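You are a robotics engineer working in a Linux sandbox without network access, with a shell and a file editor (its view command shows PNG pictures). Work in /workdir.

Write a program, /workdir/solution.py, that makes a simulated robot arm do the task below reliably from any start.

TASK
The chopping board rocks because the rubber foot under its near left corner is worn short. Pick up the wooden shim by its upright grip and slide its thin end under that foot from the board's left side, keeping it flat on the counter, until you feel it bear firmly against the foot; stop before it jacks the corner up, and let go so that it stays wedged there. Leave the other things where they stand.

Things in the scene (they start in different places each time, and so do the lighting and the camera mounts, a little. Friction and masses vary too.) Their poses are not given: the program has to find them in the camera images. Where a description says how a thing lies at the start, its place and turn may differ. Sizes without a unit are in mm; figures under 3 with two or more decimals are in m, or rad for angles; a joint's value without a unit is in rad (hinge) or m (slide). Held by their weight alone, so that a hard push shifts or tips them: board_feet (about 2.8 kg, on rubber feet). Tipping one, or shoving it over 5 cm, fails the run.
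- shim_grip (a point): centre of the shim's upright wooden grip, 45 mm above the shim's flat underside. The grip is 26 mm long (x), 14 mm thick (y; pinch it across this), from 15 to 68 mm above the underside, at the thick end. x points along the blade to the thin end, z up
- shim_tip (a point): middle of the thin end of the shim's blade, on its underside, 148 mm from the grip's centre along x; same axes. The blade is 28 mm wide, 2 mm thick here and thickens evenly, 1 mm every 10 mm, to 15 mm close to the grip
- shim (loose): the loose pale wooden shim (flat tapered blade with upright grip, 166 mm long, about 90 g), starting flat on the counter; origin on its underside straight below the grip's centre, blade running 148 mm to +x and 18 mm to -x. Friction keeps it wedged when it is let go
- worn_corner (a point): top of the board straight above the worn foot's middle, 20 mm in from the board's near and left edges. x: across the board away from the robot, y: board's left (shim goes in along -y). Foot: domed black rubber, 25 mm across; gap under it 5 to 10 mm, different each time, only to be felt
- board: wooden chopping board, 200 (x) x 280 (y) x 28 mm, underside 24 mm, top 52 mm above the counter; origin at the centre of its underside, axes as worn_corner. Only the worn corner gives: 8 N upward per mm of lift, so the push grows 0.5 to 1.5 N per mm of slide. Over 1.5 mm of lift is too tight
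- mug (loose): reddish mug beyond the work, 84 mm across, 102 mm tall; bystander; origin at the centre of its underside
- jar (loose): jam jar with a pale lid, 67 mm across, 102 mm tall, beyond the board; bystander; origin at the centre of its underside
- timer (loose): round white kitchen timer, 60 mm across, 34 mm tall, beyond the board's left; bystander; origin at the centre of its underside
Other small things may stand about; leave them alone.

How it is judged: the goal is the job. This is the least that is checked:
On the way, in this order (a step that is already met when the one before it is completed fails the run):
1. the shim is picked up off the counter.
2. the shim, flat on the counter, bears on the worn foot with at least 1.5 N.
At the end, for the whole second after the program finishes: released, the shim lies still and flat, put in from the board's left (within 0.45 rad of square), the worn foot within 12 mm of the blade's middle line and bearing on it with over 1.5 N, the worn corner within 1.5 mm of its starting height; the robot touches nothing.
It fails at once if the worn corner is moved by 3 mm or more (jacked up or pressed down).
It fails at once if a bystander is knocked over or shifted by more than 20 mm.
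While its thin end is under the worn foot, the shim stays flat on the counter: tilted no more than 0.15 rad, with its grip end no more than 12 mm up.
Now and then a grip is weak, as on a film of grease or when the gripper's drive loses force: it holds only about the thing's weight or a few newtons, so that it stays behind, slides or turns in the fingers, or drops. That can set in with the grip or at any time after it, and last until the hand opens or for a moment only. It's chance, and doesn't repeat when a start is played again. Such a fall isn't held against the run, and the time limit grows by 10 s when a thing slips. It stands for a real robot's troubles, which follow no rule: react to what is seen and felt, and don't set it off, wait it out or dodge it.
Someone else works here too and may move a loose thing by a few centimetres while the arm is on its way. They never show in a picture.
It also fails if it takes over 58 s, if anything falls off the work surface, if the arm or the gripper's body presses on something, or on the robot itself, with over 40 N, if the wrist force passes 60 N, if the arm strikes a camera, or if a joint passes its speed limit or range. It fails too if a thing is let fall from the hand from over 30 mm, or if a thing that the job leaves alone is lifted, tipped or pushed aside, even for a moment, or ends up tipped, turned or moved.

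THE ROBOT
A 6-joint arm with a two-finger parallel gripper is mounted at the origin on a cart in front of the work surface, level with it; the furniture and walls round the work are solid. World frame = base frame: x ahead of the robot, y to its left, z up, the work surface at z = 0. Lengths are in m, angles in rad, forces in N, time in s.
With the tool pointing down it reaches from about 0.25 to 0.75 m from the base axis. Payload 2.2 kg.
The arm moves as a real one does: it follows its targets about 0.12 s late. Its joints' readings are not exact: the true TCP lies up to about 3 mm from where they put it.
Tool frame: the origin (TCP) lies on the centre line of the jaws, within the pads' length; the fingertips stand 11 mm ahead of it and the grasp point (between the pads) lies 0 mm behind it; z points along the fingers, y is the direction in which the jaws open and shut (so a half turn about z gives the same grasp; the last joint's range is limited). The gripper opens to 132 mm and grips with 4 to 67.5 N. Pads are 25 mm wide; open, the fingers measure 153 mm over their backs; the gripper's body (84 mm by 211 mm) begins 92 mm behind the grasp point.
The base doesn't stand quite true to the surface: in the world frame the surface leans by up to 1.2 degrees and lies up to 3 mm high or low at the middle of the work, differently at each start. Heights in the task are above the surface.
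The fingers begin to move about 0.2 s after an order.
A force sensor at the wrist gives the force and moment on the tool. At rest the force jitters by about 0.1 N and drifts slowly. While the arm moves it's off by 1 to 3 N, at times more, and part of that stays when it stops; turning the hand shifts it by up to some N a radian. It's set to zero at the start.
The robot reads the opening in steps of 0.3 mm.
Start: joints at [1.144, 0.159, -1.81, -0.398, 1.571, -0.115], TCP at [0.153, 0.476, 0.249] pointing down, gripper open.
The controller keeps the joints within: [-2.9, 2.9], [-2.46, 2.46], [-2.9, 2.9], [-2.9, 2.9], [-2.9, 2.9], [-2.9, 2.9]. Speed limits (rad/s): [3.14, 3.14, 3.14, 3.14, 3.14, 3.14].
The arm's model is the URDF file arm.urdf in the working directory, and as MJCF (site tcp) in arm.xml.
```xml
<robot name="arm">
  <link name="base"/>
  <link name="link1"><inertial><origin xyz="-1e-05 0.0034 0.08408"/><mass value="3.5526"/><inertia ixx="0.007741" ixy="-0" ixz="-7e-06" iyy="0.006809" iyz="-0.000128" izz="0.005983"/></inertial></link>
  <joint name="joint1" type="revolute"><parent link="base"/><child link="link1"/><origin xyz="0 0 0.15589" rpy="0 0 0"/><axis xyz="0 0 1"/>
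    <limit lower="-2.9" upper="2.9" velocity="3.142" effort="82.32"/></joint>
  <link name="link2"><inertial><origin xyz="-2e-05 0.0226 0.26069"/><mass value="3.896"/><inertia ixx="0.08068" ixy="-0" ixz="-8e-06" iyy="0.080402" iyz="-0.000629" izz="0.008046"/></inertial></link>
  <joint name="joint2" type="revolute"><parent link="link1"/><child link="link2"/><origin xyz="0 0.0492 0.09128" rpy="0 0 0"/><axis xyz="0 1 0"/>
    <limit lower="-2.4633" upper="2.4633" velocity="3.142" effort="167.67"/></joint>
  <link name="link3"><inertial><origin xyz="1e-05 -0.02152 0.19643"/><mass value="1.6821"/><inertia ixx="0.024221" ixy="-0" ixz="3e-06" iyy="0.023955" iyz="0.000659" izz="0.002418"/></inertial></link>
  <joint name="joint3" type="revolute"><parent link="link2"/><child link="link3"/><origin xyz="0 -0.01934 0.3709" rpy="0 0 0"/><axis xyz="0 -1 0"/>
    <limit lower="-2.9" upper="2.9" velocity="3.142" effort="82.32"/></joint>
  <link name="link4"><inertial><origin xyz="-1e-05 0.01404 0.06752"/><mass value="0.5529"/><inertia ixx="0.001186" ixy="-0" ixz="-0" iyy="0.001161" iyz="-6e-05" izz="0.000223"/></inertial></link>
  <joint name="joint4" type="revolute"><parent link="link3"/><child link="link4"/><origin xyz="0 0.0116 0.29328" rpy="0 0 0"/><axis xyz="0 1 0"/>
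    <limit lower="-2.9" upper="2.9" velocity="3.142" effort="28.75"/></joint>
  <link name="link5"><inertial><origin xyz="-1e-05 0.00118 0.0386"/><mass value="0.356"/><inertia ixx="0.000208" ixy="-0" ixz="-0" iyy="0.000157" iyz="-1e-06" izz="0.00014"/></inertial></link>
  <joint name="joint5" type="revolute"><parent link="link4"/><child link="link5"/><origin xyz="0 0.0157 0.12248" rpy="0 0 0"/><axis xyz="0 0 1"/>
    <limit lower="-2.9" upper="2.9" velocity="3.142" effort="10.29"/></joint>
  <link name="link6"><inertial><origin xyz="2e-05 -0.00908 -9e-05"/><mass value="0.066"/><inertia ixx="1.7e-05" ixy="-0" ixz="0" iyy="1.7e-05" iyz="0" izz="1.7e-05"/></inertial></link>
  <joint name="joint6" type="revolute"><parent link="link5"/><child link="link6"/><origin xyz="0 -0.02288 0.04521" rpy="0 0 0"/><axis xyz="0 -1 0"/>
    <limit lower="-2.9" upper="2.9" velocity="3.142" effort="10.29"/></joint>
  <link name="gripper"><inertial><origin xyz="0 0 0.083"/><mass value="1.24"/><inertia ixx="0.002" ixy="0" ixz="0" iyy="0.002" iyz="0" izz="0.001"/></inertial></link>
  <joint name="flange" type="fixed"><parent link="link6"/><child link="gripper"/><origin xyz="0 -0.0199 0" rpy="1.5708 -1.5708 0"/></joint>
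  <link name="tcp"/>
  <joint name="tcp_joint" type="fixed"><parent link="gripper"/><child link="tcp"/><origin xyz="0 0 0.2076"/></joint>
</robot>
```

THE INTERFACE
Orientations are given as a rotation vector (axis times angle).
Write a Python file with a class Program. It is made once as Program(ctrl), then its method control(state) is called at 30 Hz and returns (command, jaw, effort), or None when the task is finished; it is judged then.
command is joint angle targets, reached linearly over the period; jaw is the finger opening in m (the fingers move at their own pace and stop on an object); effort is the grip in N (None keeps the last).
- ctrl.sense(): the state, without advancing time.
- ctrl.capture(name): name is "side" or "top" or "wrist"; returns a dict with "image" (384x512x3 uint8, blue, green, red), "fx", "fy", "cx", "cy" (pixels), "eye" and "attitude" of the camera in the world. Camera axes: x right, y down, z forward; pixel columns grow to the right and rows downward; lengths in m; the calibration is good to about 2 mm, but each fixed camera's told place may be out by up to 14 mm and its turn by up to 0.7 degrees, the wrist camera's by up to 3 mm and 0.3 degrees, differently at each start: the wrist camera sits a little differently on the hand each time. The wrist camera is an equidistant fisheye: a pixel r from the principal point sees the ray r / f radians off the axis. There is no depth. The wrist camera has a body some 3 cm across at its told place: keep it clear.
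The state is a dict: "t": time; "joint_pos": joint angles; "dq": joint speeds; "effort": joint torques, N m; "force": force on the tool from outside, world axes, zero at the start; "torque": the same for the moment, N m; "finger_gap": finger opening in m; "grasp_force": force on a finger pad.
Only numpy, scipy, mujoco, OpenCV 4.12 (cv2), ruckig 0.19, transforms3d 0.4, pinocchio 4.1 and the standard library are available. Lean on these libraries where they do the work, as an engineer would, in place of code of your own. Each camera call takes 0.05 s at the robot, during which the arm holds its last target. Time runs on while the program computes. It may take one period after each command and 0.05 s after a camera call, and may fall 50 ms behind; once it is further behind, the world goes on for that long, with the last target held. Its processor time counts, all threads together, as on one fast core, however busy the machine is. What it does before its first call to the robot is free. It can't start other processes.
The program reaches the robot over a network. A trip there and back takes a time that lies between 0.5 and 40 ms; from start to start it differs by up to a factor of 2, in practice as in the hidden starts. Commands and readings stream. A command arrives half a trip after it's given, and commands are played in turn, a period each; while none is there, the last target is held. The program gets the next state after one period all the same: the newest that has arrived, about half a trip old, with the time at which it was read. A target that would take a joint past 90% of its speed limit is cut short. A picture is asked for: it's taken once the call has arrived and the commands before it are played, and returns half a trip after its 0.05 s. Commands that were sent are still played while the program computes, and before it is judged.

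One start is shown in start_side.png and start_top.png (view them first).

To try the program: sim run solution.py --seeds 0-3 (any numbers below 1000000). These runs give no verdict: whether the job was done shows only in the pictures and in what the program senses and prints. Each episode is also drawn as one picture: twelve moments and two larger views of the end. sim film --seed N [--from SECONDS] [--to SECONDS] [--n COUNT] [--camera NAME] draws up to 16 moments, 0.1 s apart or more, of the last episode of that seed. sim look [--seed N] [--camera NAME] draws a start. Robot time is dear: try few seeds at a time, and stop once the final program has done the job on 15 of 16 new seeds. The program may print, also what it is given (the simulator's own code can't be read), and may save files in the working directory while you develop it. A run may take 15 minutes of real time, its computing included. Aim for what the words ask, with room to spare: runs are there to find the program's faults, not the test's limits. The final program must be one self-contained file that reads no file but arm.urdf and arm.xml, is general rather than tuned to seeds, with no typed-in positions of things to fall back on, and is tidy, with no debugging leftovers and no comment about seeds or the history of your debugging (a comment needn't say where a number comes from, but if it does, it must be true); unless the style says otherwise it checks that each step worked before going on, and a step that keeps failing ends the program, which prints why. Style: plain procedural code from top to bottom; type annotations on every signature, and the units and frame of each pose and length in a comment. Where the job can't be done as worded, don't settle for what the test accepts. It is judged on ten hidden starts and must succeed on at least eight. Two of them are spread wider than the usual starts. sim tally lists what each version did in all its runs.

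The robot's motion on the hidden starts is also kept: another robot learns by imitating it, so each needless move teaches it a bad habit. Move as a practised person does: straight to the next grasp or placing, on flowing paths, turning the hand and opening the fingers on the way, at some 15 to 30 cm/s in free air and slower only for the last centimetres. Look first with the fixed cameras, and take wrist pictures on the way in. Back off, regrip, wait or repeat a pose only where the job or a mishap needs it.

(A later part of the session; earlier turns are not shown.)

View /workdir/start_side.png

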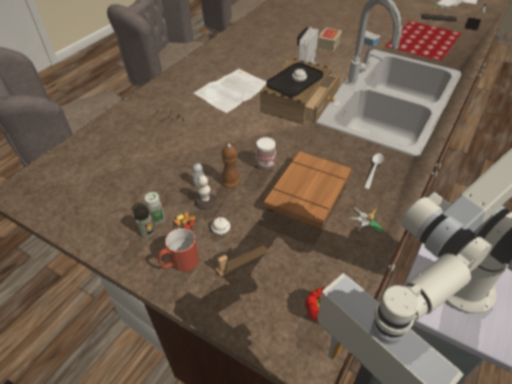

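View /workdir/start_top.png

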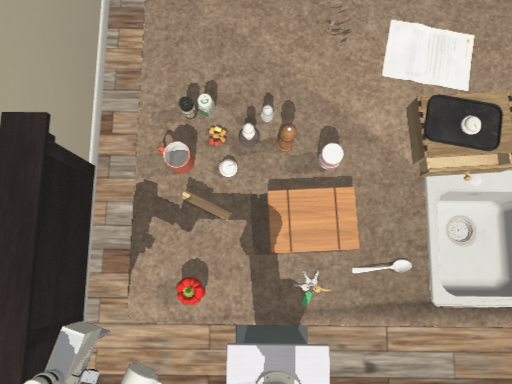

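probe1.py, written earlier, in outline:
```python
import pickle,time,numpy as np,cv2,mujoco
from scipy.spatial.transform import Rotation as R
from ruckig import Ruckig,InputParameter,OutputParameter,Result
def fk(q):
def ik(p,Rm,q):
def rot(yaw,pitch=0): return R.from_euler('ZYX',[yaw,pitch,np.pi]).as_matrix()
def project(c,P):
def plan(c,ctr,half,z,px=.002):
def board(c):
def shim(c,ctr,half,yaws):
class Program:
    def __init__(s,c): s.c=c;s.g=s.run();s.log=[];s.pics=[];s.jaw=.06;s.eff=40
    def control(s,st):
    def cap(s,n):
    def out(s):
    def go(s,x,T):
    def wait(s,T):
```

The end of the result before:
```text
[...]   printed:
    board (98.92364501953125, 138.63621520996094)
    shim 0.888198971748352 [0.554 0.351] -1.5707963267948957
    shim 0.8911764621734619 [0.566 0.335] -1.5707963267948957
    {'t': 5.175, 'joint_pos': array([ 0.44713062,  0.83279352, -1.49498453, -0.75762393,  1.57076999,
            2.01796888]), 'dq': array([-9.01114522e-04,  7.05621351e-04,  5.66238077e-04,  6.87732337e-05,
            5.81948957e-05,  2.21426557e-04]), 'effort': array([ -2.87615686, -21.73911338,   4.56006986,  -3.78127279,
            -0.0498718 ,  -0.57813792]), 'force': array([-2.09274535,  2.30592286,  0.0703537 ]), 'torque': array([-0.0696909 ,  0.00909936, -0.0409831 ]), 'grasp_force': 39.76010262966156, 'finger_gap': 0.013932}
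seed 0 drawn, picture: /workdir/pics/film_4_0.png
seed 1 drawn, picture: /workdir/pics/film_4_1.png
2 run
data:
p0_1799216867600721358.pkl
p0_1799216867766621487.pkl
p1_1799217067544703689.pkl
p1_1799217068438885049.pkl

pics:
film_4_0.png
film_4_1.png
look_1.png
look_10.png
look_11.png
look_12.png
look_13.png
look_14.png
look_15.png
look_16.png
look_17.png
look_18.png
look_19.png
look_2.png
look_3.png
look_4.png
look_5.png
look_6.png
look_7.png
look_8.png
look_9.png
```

```bash
cd /workdir; python3 -c "import matplotlib;print(1)"; cat > pl.py <<'E'
import pickle,glob,sys,cv2,numpy as np
from probe1 import fk
np.set_printoptions(precision=2,suppress=True,linewidth=200)
fs=sorted(glob.glob('data/p1*'))
for k,f in enumerate(fs):
    log,pics=pickle.load(open(f,'rb'))
    im=[p['image'] for p in pics if p['n']=='wrist'];im+=[im[0]*0]*(12-len(im))
    cv2.imwrite(f'w{k}.png',np.vstack([np.hstack(im[i:i+4]) for i in (0,4,8)]))
    for l in log[::4]:
        p,R=fk(l['joint_pos'])
        print(f"{l['t']:.2f}",l['ph'],l['cmd'][:3]*1e3,(p-l['cmd'][:3])*1e3,round(l['cmd'][4]*1e3,1),round(-R[2,0]*1e3,1),'F',l['force'],'T',l['torque'],round(l['finger_gap']*1e3,1),round(l['grasp_force'],1))
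    print()
E
python3 pl.py > o.txt; head -180 o.txt
```

View /workdir/w0.png

View /workdir/pics/film_4_1.png

```text
0.00 app [153.21 475.47 248.61] [-0.02  0.01  0.  ] 0.0 2.1 F [0. 0. 0.] T [0.01 0.   0.  ] 132.4 0.0
0.28 app [155.23 474.84 248.17] [-2.04  0.63  0.45] 0.0 2.1 F [-0.04 -0.04 -0.16] T [ 0.  0. -0.] 132.4 0.0
0.41 app [163.86 472.16 246.26] [-10.4    3.6    2.61] 0.0 0.7 F [-0.85  0.3   0.41] T [0.02 0.07 0.01] 127.7 0.0
0.54 app [181.86 466.57 242.28] [-21.79   8.69   7.61] 0.0 -5.9 F [-0.44  1.31  1.03] T [0.02 0.06 0.01] 94.9 0.0
0.68 app [210.   457.83 236.06] [-34.86  13.04  12.25] 0.0 -9.6 F [-1.73  0.49 -0.71] T [-0.    0.07  0.02] 64.0 0.0
0.81 app [247.45 446.2  227.78] [-47.44  17.11  15.12] 0.0 -9.6 F [-1.04 -0.19  0.56] T [0.01 0.07 0.02] 60.4 0.0
0.94 app [292.12 432.33 217.9 ] [-57.7   20.28  17.1 ] 0.0 -8.6 F [-2.05  1.11  0.19] T [0.02 0.05 0.02] 60.1 0.0
1.07 app [341.08 417.12 207.08] [-66.08  20.09  15.15] 0.0 -0.4 F [-3.75  0.71  0.43] T [-0.02  0.05  0.  ] 60.1 0.0
1.21 app [390.92 401.64 196.06] [-68.25  21.14  15.79] 0.0 -0.4 F [-1.53  0.75 -1.99] T [ 0.    0.02 -0.  ] 60.1 0.0
1.34 app [438.14 386.98 185.62] [-65.69  20.65  15.48] 0.0 -0.3 F [-0.59  0.68  1.34] T [-0.02 -0.01 -0.01] 60.1 0.0
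1.48 app [479.52 374.13 176.47] [-58.71  18.63  14.02] 0.0 -0.1 F [-0.96  2.47  0.12] T [-0.03 -0.03 -0.02] 60.1 0.0
1.61 app [512.51 363.88 169.17] [-46.82  16.22  12.74] 0.0 -0.2 F [-3.14  5.14 -1.88] T [-0.02 -0.05 -0.04] 60.1 0.0
1.74 app [535.6  356.72 164.07] [-33.69  12.2   10.04] 0.0 1.3 F [-3.05  2.06 -1.4 ] T [-0.04 -0.04 -0.05] 60.1 0.0
1.88 app [548.7  352.65 161.17] [-20.37   7.85   6.87] 0.0 2.3 F [-1.3   2.81  1.87] T [-0.04 -0.04 -0.05] 60.1 0.0
2.01 app [553.54 351.14 160.1 ] [-8.84  4.13  4.16] 0.0 2.8 F [-1.31  1.78 -0.52] T [-0.02 -0.04 -0.04] 60.1 0.0
2.14 app [554. 351. 160.] [-1.95  1.86  2.44] 0.0 2.8 F [-1.7   3.02 -0.32] T [-0.03 -0.01 -0.05] 60.1 0.0
2.36 app [554. 351. 160.] [-0.38  0.72  0.88] 0.0 1.1 F [-1.99  2.33  0.03] T [-0.01  0.02 -0.04] 60.1 0.0
2.49 app [554. 351. 160.] [-0.23  0.45  0.49] 0.0 0.6 F [-2.04  2.62 -0.15] T [-0.01  0.02 -0.05] 60.1 0.0
2.71 app [554.92 349.78 155.42] [-0.96  1.34  4.71] 0.0 0.2 F [-2.11  2.3   0.01] T [-0.01  0.02 -0.05] 60.1 0.0
2.84 app [558.76 344.65 136.2 ] [-4.15  5.83 22.04] 0.0 -0.4 F [-2.66  2.09 -0.15] T [-0.02  0.1  -0.05] 60.1 0.0
2.98 app [563.48 338.36 112.59] [-3.55  9.49 33.71] 0.0 3.4 F [-3.2   2.46  0.74] T [ 0.01  0.02 -0.04] 60.1 0.0
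3.11 app [565.86 335.18 100.69] [-2.42  5.86 21.04] 0.0 1.0 F [-1.3   1.07 -0.88] T [-0.03  0.01 -0.04] 60.1 0.0
3.33 app [566.   335.    99.37] [0.38 0.05 1.35] 0.0 -0.7 F [-2.18  2.17 -0.74] T [-0.04  0.02 -0.05] 60.1 0.0
3.46 app [566.   335.    88.46] [ 0.91  0.24 12.23] 0.0 0.8 F [-2.37  2.08  0.66] T [-0.02  0.04 -0.05] 60.1 0.0
3.59 app [566.   335.    66.82] [ 1.47  0.51 27.66] 0.0 2.3 F [-1.97  2.24  0.03] T [ 0.    0.01 -0.04] 60.1 0.0
3.73 app [566.  335.   49.2] [ 0.75  0.16 25.43] 0.0 1.1 F [-0.98  2.86 -1.04] T [-0.02  0.02 -0.04] 60.1 0.0
3.86 app [566. 335.  45.] [-0.28 -0.34  8.76] 0.0 -0.8 F [-2.41  2.23 -1.48] T [-0.02  0.02 -0.04] 60.1 0.0
3.99 app [566. 335.  45.] [-0.57 -0.47 -0.21] 0.0 -1.3 F [-2.64  2.16 -0.85] T [-0.02  0.02 -0.05] 60.1 0.0
4.21 close [566. 335.  45.] [ 0.15 -0.13 -0.06] 0.0 0.0 F [-1.97  2.31 -0.27] T [-0.    0.01 -0.04] 60.1 0.0
4.34 close [566. 335.  45.] [ 0.15 -0.13 -0.07] 0.0 0.0 F [-2.02  2.34 -0.3 ] T [-0.01  0.02 -0.04] 60.1 0.0
4.47 close [566. 335.  45.] [ 0.15 -0.13 -0.07] 0.0 0.0 F [-2.07  2.36 -0.29] T [-0.    0.02 -0.04] 48.5 0.0
4.61 close [566. 335.  45.] [ 0.15 -0.09 -0.04] 0.0 0.1 F [-5.5   2.06  6.19] T [-0.17  0.67 -0.16] 13.9 42.4
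4.74 close [566. 335.  45.] [ 0.29 -0.07  0.04] 0.0 0.2 F [-1.96  2.18 -0.02] T [-0.09  0.02 -0.05] 13.9 39.8
4.88 close [566. 335.  45.] [ 0.29 -0.07  0.04] 0.0 0.3 F [-2.01  2.4   0.11] T [-0.07  0.01 -0.05] 13.9 39.8
5.01 close [566. 335.  45.] [ 0.29 -0.07  0.04] 0.0 0.3 F [-2.14  2.4   0.04] T [-0.06  0.01 -0.04] 13.9 39.8
5.14 close [566. 335.  45.] [ 0.29 -0.07  0.04] 0.0 0.3 F [-2.02  2.24  0.11] T [-0.06  0.01 -0.05] 13.9 39.8
5.36 lift [566.   335.    48.06] [ 0.29 -0.07 -3.02] 0.0 0.3 F [-2.09  2.38  0.09] T [-0.07 -0.01 -0.04] 13.9 39.8
5.49 lift [566.   335.    60.87] [  0.17  -0.13 -15.85] 0.0 0.0 F [-0.99  2.81  1.23] T [ 0.01 -0.15 -0.03] 13.9 39.8
5.62 lift [566.  335.   76.6] [ -3.23  -1.75 -26.31] 0.0 -5.1 F [-2.59  2.69 -1.62] T [ 0.02  0.01 -0.05] 13.9 39.8
5.76 lift [566.   335.    84.54] [ -2.44  -1.36 -16.44] 0.0 -3.3 F [-2.48  2.69 -1.01] T [ 0.01  0.02 -0.04] 13.9 39.8
5.89 lift [566. 335.  85.] [ 0.09 -0.15 -2.17] 0.0 0.6 F [-2.12  2.45 -0.28] T [ 0.02  0.01 -0.04] 13.9 39.8
6.03 lift [566. 335.  85.] [-0.18 -0.28 -0.11] 0.0 -0.0 F [-2.18  2.1  -1.15] T [-0.    0.03 -0.04] 13.9 39.8
6.16 lift [566. 335.  85.] [-0.37 -0.37 -0.25] 0.0 -0.4 F [-1.88  2.22 -0.94] T [ 0.01  0.02 -0.04] 13.9 39.8
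6.38 carry [565.74 334.74  84.96] [0.4  0.13 0.33] 0.0 0.2 F [-2.35  2.38 -0.86] T [ 0.    0.02 -0.04] 13.9 39.8
6.51 carry [560.07 329.05  84.01] [6.11 5.84 1.32] 0.0 0.2 F [-2.11  2.17 -0.82] T [ 0.    0.02 -0.05] 13.9 39.8
6.64 carry [543.46 312.36  81.22] [19.71 20.79  4.4 ] 0.0 0.8 F [-1.26  2.98 -0.3 ] T [ 0.11 -0.06 -0.03] 13.9 39.8
6.78 carry [516.16 284.94  76.64] [33.36 35.62  6.21] 0.0 0.5 F [-2.07  3.66 -1.54] T [ 0.09 -0.06 -0.04] 13.9 39.8
6.91 carry [482.5  251.13  71.  ] [43.24 45.36  7.65] 0.0 0.3 F [-2.69  2.76 -1.77] T [ 0.06 -0.04 -0.04] 13.9 39.8
7.04 carry [448.84 217.32  65.36] [45.23 46.97  7.86] 0.0 0.1 F [-0.81  3.12 -1.15] T [ 0.02  0.   -0.03] 13.9 39.8
7.17 carry [421.54 189.9   60.78] [38.64 40.07  6.69] 0.0 -0.1 F [-3.84  2.69 -1.45] T [-0.04  0.06 -0.03] 13.9 39.8
7.31 carry [404.93 173.22  57.99] [25.59 26.9   4.49] 0.0 -0.2 F [-3.85 -0.08 -0.8 ] T [-0.07  0.11 -0.03] 13.9 39.8
7.44 carry [399.27 167.53  57.04] [11.02 12.29  2.07] 0.0 -0.2 F [-3.11  1.76 -0.09] T [-0.09  0.12 -0.04] 13.9 39.8
7.58 carry [399.   167.26  57.  ] [2.39 3.34 0.74] 0.0 -0.1 F [-2.97  1.3  -0.85] T [-0.06  0.09 -0.04] 13.9 39.8
7.71 carry [399.   167.26  57.  ] [1.05 1.23 0.55] 0.0 0.1 F [-1.74  1.86 -0.76] T [-0.01  0.02 -0.03] 13.9 39.8
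7.84 carry [399.   167.26  57.  ] [0.72 0.71 0.37] 0.0 0.1 F [-2.01  2.23 -0.54] T [ 0.    0.03 -0.04] 13.9 39.8
7.97 carry [399.   167.26  57.  ] [0.33 0.35 0.14] 0.0 0.0 F [-1.66  1.8  -0.59] T [-0.01  0.03 -0.03] 13.9 39.8
8.19 down [399.   167.26  56.5 ] [0.1  0.08 0.49] 0.0 0.0 F [-1.81  2.04 -0.63] T [-0.01  0.03 -0.03] 13.9 39.8
8.32 down [399.   167.26  55.83] [0.26 0.08 1.3 ] 0.0 0.1 F [-1.98  1.91 -0.56] T [-0.01  0.02 -0.03] 13.9 39.8
8.46 down [399.   167.26  55.17] [0.64 0.17 2.28] 0.0 0.3 F [-2.04  1.89 -0.77] T [-0.    0.03 -0.04] 13.9 39.8
8.59 down [399.   167.26  54.5 ] [1.06 0.28 3.27] 0.0 0.5 F [-2.25  1.98 -0.52] T [-0.01  0.04 -0.05] 13.9 39.8
8.72 down [399.   167.26  53.83] [0.79 0.21 2.62] 0.0 0.4 F [-2.08  1.89 -0.97] T [-0.01  0.03 -0.03] 13.9 39.8
8.86 down [399.   167.26  53.17] [0.3  0.08 1.61] 0.0 0.2 F [-2.25  1.67 -0.48] T [-0.01  0.03 -0.04] 13.9 39.8
8.99 down [399.   167.26  52.5 ] [0.13 0.03 1.16] 0.0 0.1 F [-2.24  2.   -0.94] T [ 0.    0.03 -0.05] 13.9 39.8
9.12 down [399.   167.26  51.83] [0.06 0.01 0.98] 0.0 0.0 F [-2.28  1.87 -0.67] T [-0.    0.03 -0.04] 13.9 39.8
9.26 down [399.   167.26  51.17] [0.03 0.   0.9 ] 0.0 0.0 F [-2.01  1.99 -0.55] T [ 0.01  0.02 -0.04] 13.9 39.8
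9.39 down [399.   167.26  50.5 ] [ 0.01 -0.    0.87] 0.0 0.0 F [-2.27  2.01 -0.92] T [ 0.    0.02 -0.04] 13.9 39.8
9.53 down [399.   167.26  49.83] [ 0.01 -0.    0.86] 0.0 0.0 F [-2.2   1.91 -0.8 ] T [ 0.    0.02 -0.04] 13.9 39.8
9.66 down [399.   167.26  49.17] [ 0.01 -0.    0.86] 0.0 0.0 F [-2.1   1.82 -0.52] T [ 0.    0.02 -0.04] 13.9 39.8
9.79 down [399.   167.26  48.5 ] [ 0.   -0.    0.86] 0.0 0.0 F [-2.23  1.78 -0.27] T [ 0.    0.03 -0.04] 13.9 39.8
9.93 down [399.   167.26  47.83] [ 0.01 -0.    0.85] 0.0 0.0 F [-2.46  1.99 -0.75] T [ 0.01  0.03 -0.04] 13.9 39.8
10.06 down [399.   167.26  47.17] [0.12 0.03 0.96] 0.0 0.0 F [-2.54  1.69  2.33] T [-0.06  0.21 -0.02] 13.9 39.8
10.19 rest [399.   167.26  47.  ] [0.82 0.23 1.09] 0.0 0.3 F [-3.    1.79  7.05] T [-0.07  0.42 -0.03] 13.9 39.8
10.32 rest [399.   167.26  47.  ] [1.18 0.33 1.08] 0.0 0.4 F [-3.22  1.45  8.09] T [-0.07  0.47 -0.04] 13.9 39.8
10.46 rest [399.   167.26  47.  ] [1.19 0.33 1.08] 0.0 0.4 F [-3.44  1.54  8.02] T [-0.08  0.5  -0.04] 13.9 39.8
10.59 rest [399.   167.26  47.  ] [1.19 0.33 1.08] 0.0 0.4 F [-3.47  1.47  8.  ] T [-0.08  0.51 -0.05] 13.9 39.8
10.81 pitch [399.   167.26  47.  ] [1.19 0.33 1.08] 0.5 0.4 F [-3.47  1.42  8.01] T [-0.08  0.51 -0.04] 13.9 39.8
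10.94 pitch [399.   167.26  47.  ] [1.19 0.33 1.08] 2.4 0.4 F [-3.4   1.47  8.13] T [-0.08  0.51 -0.05] 13.9 39.8
11.07 pitch [399.   167.26  47.  ] [1.25 0.33 1.1 ] 4.7 1.0 F [-3.2   1.86  6.48] T [ 0.    0.41 -0.05] 13.9 39.8
11.21 pitch [399.   167.26  47.  ] [1.29 0.3  1.1 ] 5.9 3.3 F [-3.22  2.24  7.37] T [ 0.03  0.44 -0.04] 13.9 39.8
11.34 pitch [399.   167.26  47.  ] [1.28 0.29 1.11] 5.9 4.8 F [-3.22  2.49  7.13] T [ 0.02  0.41 -0.03] 13.9 39.8
11.47 pitch [399.   167.26  47.  ] [1.28 0.29 1.11] 3.5 5.1 F [-3.21  2.36  7.27] T [ 0.    0.42 -0.03] 13.9 39.8
11.61 pitch [399.   167.26  47.  ] [1.28 0.29 1.11] -1.2 5.1 F [-3.24  2.44  7.29] T [ 0.    0.41 -0.04] 13.9 39.8
11.74 pitch [399.   167.26  47.  ] [ 1.43 -0.18  1.12] -5.1 3.1 F [-2.11  3.21  6.36] T [ 0.33  0.19 -0.05] 13.9 39.8
11.88 pitch [399.   167.26  47.  ] [ 1.66 -1.07  1.11] -6.0 -0.5 F [-2.68  3.17  6.16] T [ 0.43  0.2  -0.05] 13.9 39.8
12.01 pitch [399.   167.26  47.  ] [ 1.76 -1.46  1.11] -5.5 -2.1 F [-2.22  3.01  6.06] T [ 0.46  0.21 -0.06] 13.9 39.8
12.14 pitch [399.   167.26  47.  ] [ 1.77 -1.49  1.11] -3.6 -2.3 F [-2.47  3.22  6.03] T [ 0.47  0.22 -0.05] 13.9 39.8
12.28 pitch [399.   167.26  47.  ] [ 1.78 -1.49  1.11] -1.3 -2.3 F [-2.36  3.17  6.03] T [ 0.47  0.22 -0.06] 13.9 39.8
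12.41 pitch [399.   167.26  47.  ] [ 1.77 -1.46  1.11] -0.1 -2.1 F [-2.32  2.26  6.39] T [ 0.23  0.17 -0.04] 13.9 39.8
12.54 slide [399.24 165.95  47.2 ] [ 1.52 -0.11  0.91] 0.0 -1.8 F [-2.08  1.01  6.61] T [-0.12  0.12 -0.03] 13.9 39.8
12.68 slide [399.72 163.33  47.6 ] [1.05 2.53 0.52] 0.0 -1.5 F [-2.09  1.72  6.86] T [-0.05  0.11 -0.03] 13.9 39.8
12.81 slide [400.2  160.71  48.  ] [1.02 4.05 0.09] 0.0 0.3 F [-2.56  3.95  7.66] T [ 0.51  0.2  -0.05] 13.9 39.8
12.94 slide [400.67 158.08  48.4 ] [ 1.14  4.71 -0.37] 0.0 1.3 F [-2.59  5.52 13.77] T [ 0.73  0.41 -0.07] 13.9 39.8
13.07 slide [401.15 155.46  48.8 ] [ 1.41  4.95 -0.79] 0.0 1.4 F [-3.04  6.16 16.57] T [ 0.86  0.43 -0.07] 13.9 39.8
13.21 slide [401.63 152.83  49.2 ] [ 1.29  4.93 -1.17] 0.0 1.5 F [-2.23  4.98 13.  ] T [ 0.67  0.19 -0.05] 13.9 39.8
13.34 slide [402.1  150.21  49.6 ] [ 0.95  4.69 -1.55] 0.0 1.3 F [-1.73  4.11  8.96] T [ 0.54  0.18 -0.06] 13.9 39.8
13.47 slide [402.58 147.59  50.  ] [ 0.62  4.46 -1.94] 0.0 1.2 F [-2.47  3.41  6.18] T [ 0.4   0.14 -0.05] 13.9 39.8
13.61 slide [403.06 144.96  50.22] [ 0.13  4.17 -2.15] 0.0 1.1 F [-1.8   2.61  3.15] T [ 0.28  0.04 -0.05] 13.9 39.8
13.74 slide [403.54 142.34  50.12] [-1.27  3.54 -1.91] 0.0 0.8 F [-1.85  1.88 -0.79] T [-0.    0.04 -0.04] 13.9 39.8
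13.88 slide [404.01 139.72  49.91] [-1.07  3.32 -0.83] 0.0 0.3 F [-1.72  2.01 -0.87] T [ 0.01  0.   -0.04] 13.9 39.8
14.01 slide [404.49 137.09  49.73] [-1.04  3.27 -0.38] 0.0 0.2 F [-1.84  1.7  -0.89] T [-0.    0.01 -0.04] 13.9 39.8
14.14 slide [404.97 134.47  49.58] [-1.3   3.22 -0.4 ] 0.0 0.1 F [-2.04  2.13 -0.64] T [-0.    0.02 -0.03] 13.9 39.8
14.28 slide [405.44 131.85  49.45] [-1.6   3.17 -0.55] 0.0 0.0 F [-2.22  1.99 -0.42] T [ 0.    0.03 -0.04] 13.9 39.8
14.41 slide [405.92 129.22  49.28] [-1.32  3.23 -0.31] 0.0 0.0 F [-2.34  2.31 -0.72] T [-0.    0.02 -0.04] 13.9 39.8
14.54 slide [406.4  126.6   49.08] [-0.94  3.3   0.03] 0.0 0.0 F [-2.1   2.41 -0.92] T [ 0.    0.03 -0.03] 13.9 39.8
14.68 slide [406.87 123.97  48.91] [-0.73  3.34  0.25] 0.0 0.0 F [-1.73  2.2  -0.9 ] T [ 0.01  0.02 -0.03] 13.9 39.8
14.81 slide [407.35 121.35  48.73] [-0.59  3.36  0.42] 0.0 0.0 F [-2.    1.93 -1.06] T [ 0.01  0.03 -0.04] 13.9 39.8
14.94 slide [407.83 118.73  48.57] [-0.49  3.38  0.56] 0.0 -0.0 F [-2.61  1.89 -0.99] T [ 0.    0.03 -0.04] 13.9 39.8
15.07 slide [408.31 116.1   48.41] [-0.41  3.39  0.69] 0.0 -0.0 F [-1.88  1.78 -0.66] T [ 0.    0.03 -0.03] 13.9 39.8
15.21 slide [408.78 113.48  48.24] [-0.34  3.4   0.83] 0.0 -0.0 F [-2.36  1.63 -1.32] T [ 0.01  0.03 -0.03] 13.9 39.8
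15.34 slide [409.26 110.86  48.02] [-0.26  3.41  1.03] 0.0 -0.1 F [-2.04  1.66 -1.37] T [ 0.01  0.03 -0.03] 13.9 39.8
15.47 slide [409.74 108.23  47.86] [-0.16  3.42  1.19] 0.0 -0.1 F [-2.    1.55 -0.58] T [ 0.    0.03 -0.04] 13.9 39.8
15.61 slide [410.21 105.61  47.67] [-0.08  3.42  1.38] 0.0 -0.1 F [-2.29  1.81 -1.27] T [-0.    0.03 -0.04] 13.9 39.8
15.74 slide [410.69 102.99  47.47] [0.02 3.43 1.56] 0.0 -0.2 F [-2.38  2.52 -0.96] T [ 0.01  0.03 -0.04] 13.9 39.8
15.88 slide [411.17 100.36  47.26] [-0.31  3.39  0.91] 0.0 -0.1 F [-2.54  1.73 -0.96] T [ 0.01  0.03 -0.04] 13.9 39.8
16.01 slide [411.65  97.74  47.3 ] [0.06 3.54 0.71] 0.0 -0.0 F [-2.39  2.24  2.9 ] T [ 0.24  0.12 -0.05] 13.9 39.8
16.14 slide [412.12  95.11  47.49] [0.18 3.62 0.49] 0.0 -0.0 F [-2.7   2.91  4.53] T [ 0.38  0.16 -0.05] 13.9 39.8
16.27 slide [412.6   92.49  47.87] [0.23 3.67 0.1 ] 0.0 0.0 F [-2.43  4.21  6.39] T [ 0.47  0.21 -0.06] 13.9 39.8
16.41 slide [413.08  89.87  48.27] [ 0.32  3.7  -0.32] 0.0 0.0 F [-2.44  3.61  6.8 ] T [ 0.5   0.22 -0.06] 13.9 39.8
16.54 slide [413.55  87.24  48.67] [ 0.4   3.72 -0.72] 0.0 0.0 F [-2.83  3.78  7.08] T [ 0.51  0.23 -0.05] 13.9 39.8
16.68 slide [414.03  84.62  49.07] [ 0.48  3.72 -1.13] 0.0 0.0 F [-2.78  3.76  7.37] T [ 0.5   0.23 -0.07] 13.9 39.8
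16.81 slide [414.51  82.    49.47] [ 0.55  3.72 -1.53] 0.0 0.0 F [-2.7   3.79  6.82] T [ 0.49  0.22 -0.05] 13.9 39.8
16.94 slide [414.98  79.37  49.87] [ 0.6   3.7  -1.94] 0.0 -0.0 F [-2.33  3.7   7.14] T [ 0.49  0.21 -0.06] 13.9 39.8
17.07 slide [415.46  76.75  50.2 ] [ 0.26  3.64 -2.27] 0.0 0.1 F [-2.27  3.27  4.24] T [ 0.43  0.12 -0.05] 13.9 39.8
17.21 slide [415.94  74.13  50.22] [-0.72  3.5  -2.25] 0.0 0.5 F [-1.86  3.62 -1.53] T [ 0.38 -0.04 -0.01] 13.9 39.8
17.34 slide [416.42  71.5   49.87] [-1.83  3.46 -1.6 ] 0.0 1.0 F [-2.31  3.41 -4.29] T [ 0.73  0.1  -0.02] 13.9 39.8
17.48 slide [416.89  68.88  49.47] [-1.92  3.65 -0.9 ] 0.0 1.2 F [-2.36  4.88 -4.57] T [ 1.11  0.24 -0.05] 13.9 39.8
17.61 slide [417.37  66.25  49.07] [-1.98  3.8  -0.51] 0.0 1.4 F [-3.24  6.32 -4.75] T [ 1.39  0.27 -0.05] 13.9 39.8
17.74 slide [417.85  63.63  48.67] [-2.04  3.92 -0.11] 0.0 1.6 F [-3.11  8.31 -5.11] T [ 1.67  0.31 -0.05] 13.9 39.8
17.88 slide [418.32  61.01  48.27] [-2.17  4.04  0.25] 0.0 1.7 F [-3.73  8.11 -4.67] T [ 1.76  0.61 -0.14] 13.9 39.8
18.01 slide [418.8   58.38  47.87] [-2.3   4.11  0.63] 0.0 1.8 F [-5.19  9.09 -5.32] T [ 1.83  0.77 -0.19] 13.9 39.8
18.14 slide [419.28  55.76  47.47] [-2.41  4.13  1.02] 0.0 1.8 F [-5.11  8.02 -5.2 ] T [ 1.76  0.92 -0.23] 13.9 39.8
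18.27 slide [419.75  53.14  47.07] [-2.23  4.18  1.61] 0.0 1.8 F [-5.38  8.12 -5.72] T [ 1.8   1.04 -0.27] 13.9 39.8
18.41 slide [420.23  50.51  46.67] [-2.12  4.15  2.  ] 0.0 1.7 F [-5.2   7.62 -5.8 ] T [ 1.79  1.   -0.25] 13.9 39.8
18.54 slide [420.71  47.89  46.27] [-2.02  4.16  2.07] 0.0 1.5 F [-5.55  8.05 -4.32] T [ 1.73  0.89 -0.23] 13.9 39.8
18.68 slide [421.19  45.26  45.87] [-1.96  4.19  2.19] 0.0 1.4 F [-4.61  8.17 -3.82] T [ 1.64  0.81 -0.21] 13.9 39.8
18.81 slide [421.66  42.64  45.64] [-1.77  4.27  2.31] 0.0 1.2 F [-5.27  8.53 -0.37] T [ 1.66  0.98 -0.23] 13.9 39.9
18.94 hold [421.66  42.64  45.64] [-1.17  1.86  2.29] 0.0 1.0 F [-5.53  8.96  2.24] T [ 1.86  1.05 -0.24] 13.9 39.9
19.07 hold [421.66  42.64  45.64] [-1.01  0.97  2.29] 0.0 1.0 F [-5.47  9.1   2.21] T [ 1.88  1.03 -0.23] 13.9 39.9
19.21 hold [421.66  42.64  45.64] [-1.01  0.94  2.29] 0.0 1.0 F [-5.48  9.37  2.19] T [ 1.9   1.03 -0.24] 13.9 39.9
19.34 hold [421.66  42.64  45.64] [-1.01  0.94  2.29] 0.0 1.0 F [-5.47  9.38  2.18] T [ 1.9   1.02 -0.25] 13.9 39.9
19.56 open [421.66  42.64  45.64] [-1.    0.94  2.29] 0.0 1.0 F [-5.46  9.32  2.23] T [ 1.9   1.03 -0.24] 13.9 39.9
19.69 open [421.66  42.64  45.64] [-1.    0.94  2.29] 0.0 1.0 F [-5.44  9.25  2.34] T [ 1.9   1.03 -0.25] 13.9 39.9
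19.82 open [421.66  42.64  45.64] [-0.27 -0.43  2.69] 0.0 -2.3 F [-1.34  1.31  0.69] T [-0.03 -0.01 -0.04] 25.3 0.0
19.96 open [421.66  42.64  45.64] [-0.62 -0.96  1.39] 0.0 -1.8 F [-2.04  1.97  0.12] T [-0.01  0.02 -0.03] 39.0 0.0
20.09 open [421.66  42.64  45.64] [-1.05 -1.05  0.2 ] 0.0 -1.2 F [-2.28  1.95 -0.35] T [-0.    0.02 -0.04] 40.0 0.0
20.23 open [421.66  42.64  45.64] [-1.23 -1.07 -0.33] 0.0 -1.0 F [-2.1   2.14  0.11] T [-0.    0.01 -0.04] 40.0 0.0
20.44 open [421.66  42.64  46.07] [-0.32 -0.91 -0.56] 0.0 -0.6 F [-1.79  2.16 -0.37] T [-0.01  0.01 -0.03] 40.0 0.0
20.57 open [421.66  42.64  54.37] [-0.09 -0.84 -8.77] 0.0 -0.3 F [-2.11  1.71 -0.22] T [-0.    0.02 -0.03] 40.0 0.0
20.71 open [421.66  42.64  74.88] [ -1.01  -0.77 -26.53] 0.0 1.0 F [-1.98  1.87 -0.88] T [-0.01  0.03 -0.04] 40.0 0.0
20.84 open [421.66  42.64 100.76] [ -1.16  -0.76 -36.14] 0.0 1.3 F [-1.65  1.36 -0.46] T [-0.01  0.01 -0.04] 40.0 0.0
20.98 open [421.66  42.64 121.27] [ -0.2   -0.79 -31.57] 0.0 0.7 F [-2.25  1.82  0.21] T [-0.01  0.01 -0.04] 40.0 0.0
21.11 open [421.66  42.64 129.57] [  0.91  -0.82 -16.19] 0.0 -0.2 F [-1.84  2.58  0.84] T [-0.01  0.01 -0.05] 40.0 0.0

0.00 app [153.22 475.45 248.59] [-0.02  0.01  0.  ] 0.0 2.2 F [0. 0. 0.] T [-0. -0.  0.] 132.4 0.0
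0.28 app [155.3  474.48 248.14] [-2.1   0.98  0.45] 0.0 2.2 F [0.01 0.02 0.02] T [ 0.01 -0.01  0.  ] 132.4 0.0
0.41 app [164.18 470.33 246.24] [-10.82   5.27   2.4 ] 0.0 1.1 F [-1.2   0.21  0.61] T [ 0.02  0.08 -0.  ] 129.3 0.0
0.54 app [182.72 461.69 242.26] [-23.69  11.14   4.41] 0.0 1.3 F [-1.2   0.34 -1.38] T [0.02 0.06 0.01] 97.0 0.0
0.68 app [211.71 448.18 236.04] [-37.83  17.74   7.22] 0.0 1.7 F [-2.45  0.96  0.36] T [0.03 0.07 0.01] 64.8 0.0
0.81 app [250.28 430.2  227.76] [-51.45  24.28  11.62] 0.0 -1.2 F [-2.08 -0.17 -0.64] T [ 0.02  0.04 -0.  ] 60.4 0.0
0.94 app [296.28 408.75 217.89] [-62.41  29.95  16.15] 0.0 -5.6 F [-0.64 -1.7  -1.18] T [-0.01  0.02  0.  ] 60.1 0.0
1.07 app [346.71 385.24 207.06] [-69.62  33.52  17.75] 0.0 -5.0 F [1.03 1.67 1.17] T [-0.01 -0.03 -0.01] 60.1 0.0
1.21 app [398.04 361.3  196.05] [-74.5   32.53  14.71] 0.0 2.7 F [ 2.94  0.46 -1.48] T [-0.08 -0.02 -0.02] 60.1 0.0
1.34 app [446.68 338.63 185.61] [-72.08  31.79  14.33] 0.0 2.0 F [ 0.4  -1.16 -2.66] T [-0.09 -0.07 -0.03] 60.1 0.0
1.48 app [489.29 318.76 176.46] [-64.78  28.7   12.99] 0.0 1.2 F [ 1.97 -2.61  0.6 ] T [-0.14 -0.07 -0.03] 60.1 0.0
1.61 app [523.27 302.92 169.17] [-53.29  23.73  10.8 ] 0.0 0.3 F [ 1.45 -1.38  1.07] T [-0.18 -0.08 -0.05] 60.1 0.0
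1.74 app [547.05 291.84 164.07] [-38.1   17.97   8.88] 0.0 0.2 F [ 1.83 -3.56  0.04] T [-0.18 -0.09 -0.04] 60.1 0.0
1.88 app [560.54 285.55 161.17] [-23.79  11.08   5.59] 0.0 0.7 F [ 1.47 -4.64 -0.2 ] T [-0.19 -0.06 -0.04] 60.1 0.0
2.01 app [565.52 283.22 160.1 ] [-11.31   5.11   2.73] 0.0 0.9 F [ 1.02 -4.92 -0.24] T [-0.2  -0.03 -0.05] 60.1 0.0
2.14 app [566. 283. 160.] [-3.66  1.46  0.95] 0.0 0.9 F [-0.33 -3.7  -0.37] T [-0.18 -0.01 -0.04] 60.1 0.0
2.36 app [566. 283. 160.] [-0.81  0.48  0.4 ] 0.0 0.4 F [-0.54 -3.91 -0.41] T [-0.17  0.03 -0.04] 60.1 0.0
2.49 app [566. 283. 160.] [-0.47  0.36  0.23] 0.0 0.2 F [-0.58 -4.17 -0.5 ] T [-0.16  0.04 -0.04] 60.1 0.0
2.71 app [565.14 282.98 155.42] [0.73 0.12 4.62] 0.0 0.1 F [-0.31 -4.09 -0.35] T [-0.17  0.03 -0.03] 60.1 0.0
2.84 app [561.52 282.92 136.2 ] [ 4.59  0.24 22.75] 0.0 -0.0 F [-0.39 -4.29 -0.04] T [-0.17  0.04 -0.05] 60.1 0.0
2.98 app [557.07 282.83 112.59] [ 9.01  0.32 34.82] 0.0 2.6 F [ 0.44 -4.16  0.98] T [-0.15  0.   -0.03] 60.1 0.0
3.11 app [554.83 282.79 100.69] [ 6.56 -1.48 22.51] 0.0 0.8 F [ 0.8  -3.07 -0.76] T [-0.17  0.02 -0.04] 60.1 0.0
3.33 app [554.7  282.79  99.37] [ 2.32 -3.19  1.76] 0.0 -0.6 F [-0.07 -4.6  -0.99] T [-0.17  0.03 -0.04] 60.1 0.0
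3.46 app [554.7  282.79  88.46] [ 2.45 -2.43 12.47] 0.0 0.7 F [-0.55 -4.12  0.38] T [-0.17  0.03 -0.03] 60.1 0.0
3.59 app [554.7  282.79  66.82] [ 2.21 -0.77 28.4 ] 0.0 1.9 F [-0.44 -3.66  1.01] T [-0.16  0.02 -0.04] 60.1 0.0
3.73 app [554.7  282.79  49.2 ] [ 1.15 -0.27 26.87] 0.0 1.0 F [-1.25 -4.26  0.19] T [-0.16  0.02 -0.05] 60.1 0.0
3.86 app [554.7  282.79  45.  ] [ 0.04 -0.59  9.91] 0.0 -0.5 F [ 0.02 -4.16 -1.09] T [-0.17  0.03 -0.04] 60.1 0.0
Traceback (most recent call last):
  File "<string>", line 1, in <module>
    import matplotlib;print(1)
    ^^^^^^^^^^^^^^^^^
ModuleNotFoundError: No module named 'matplotlib'
```

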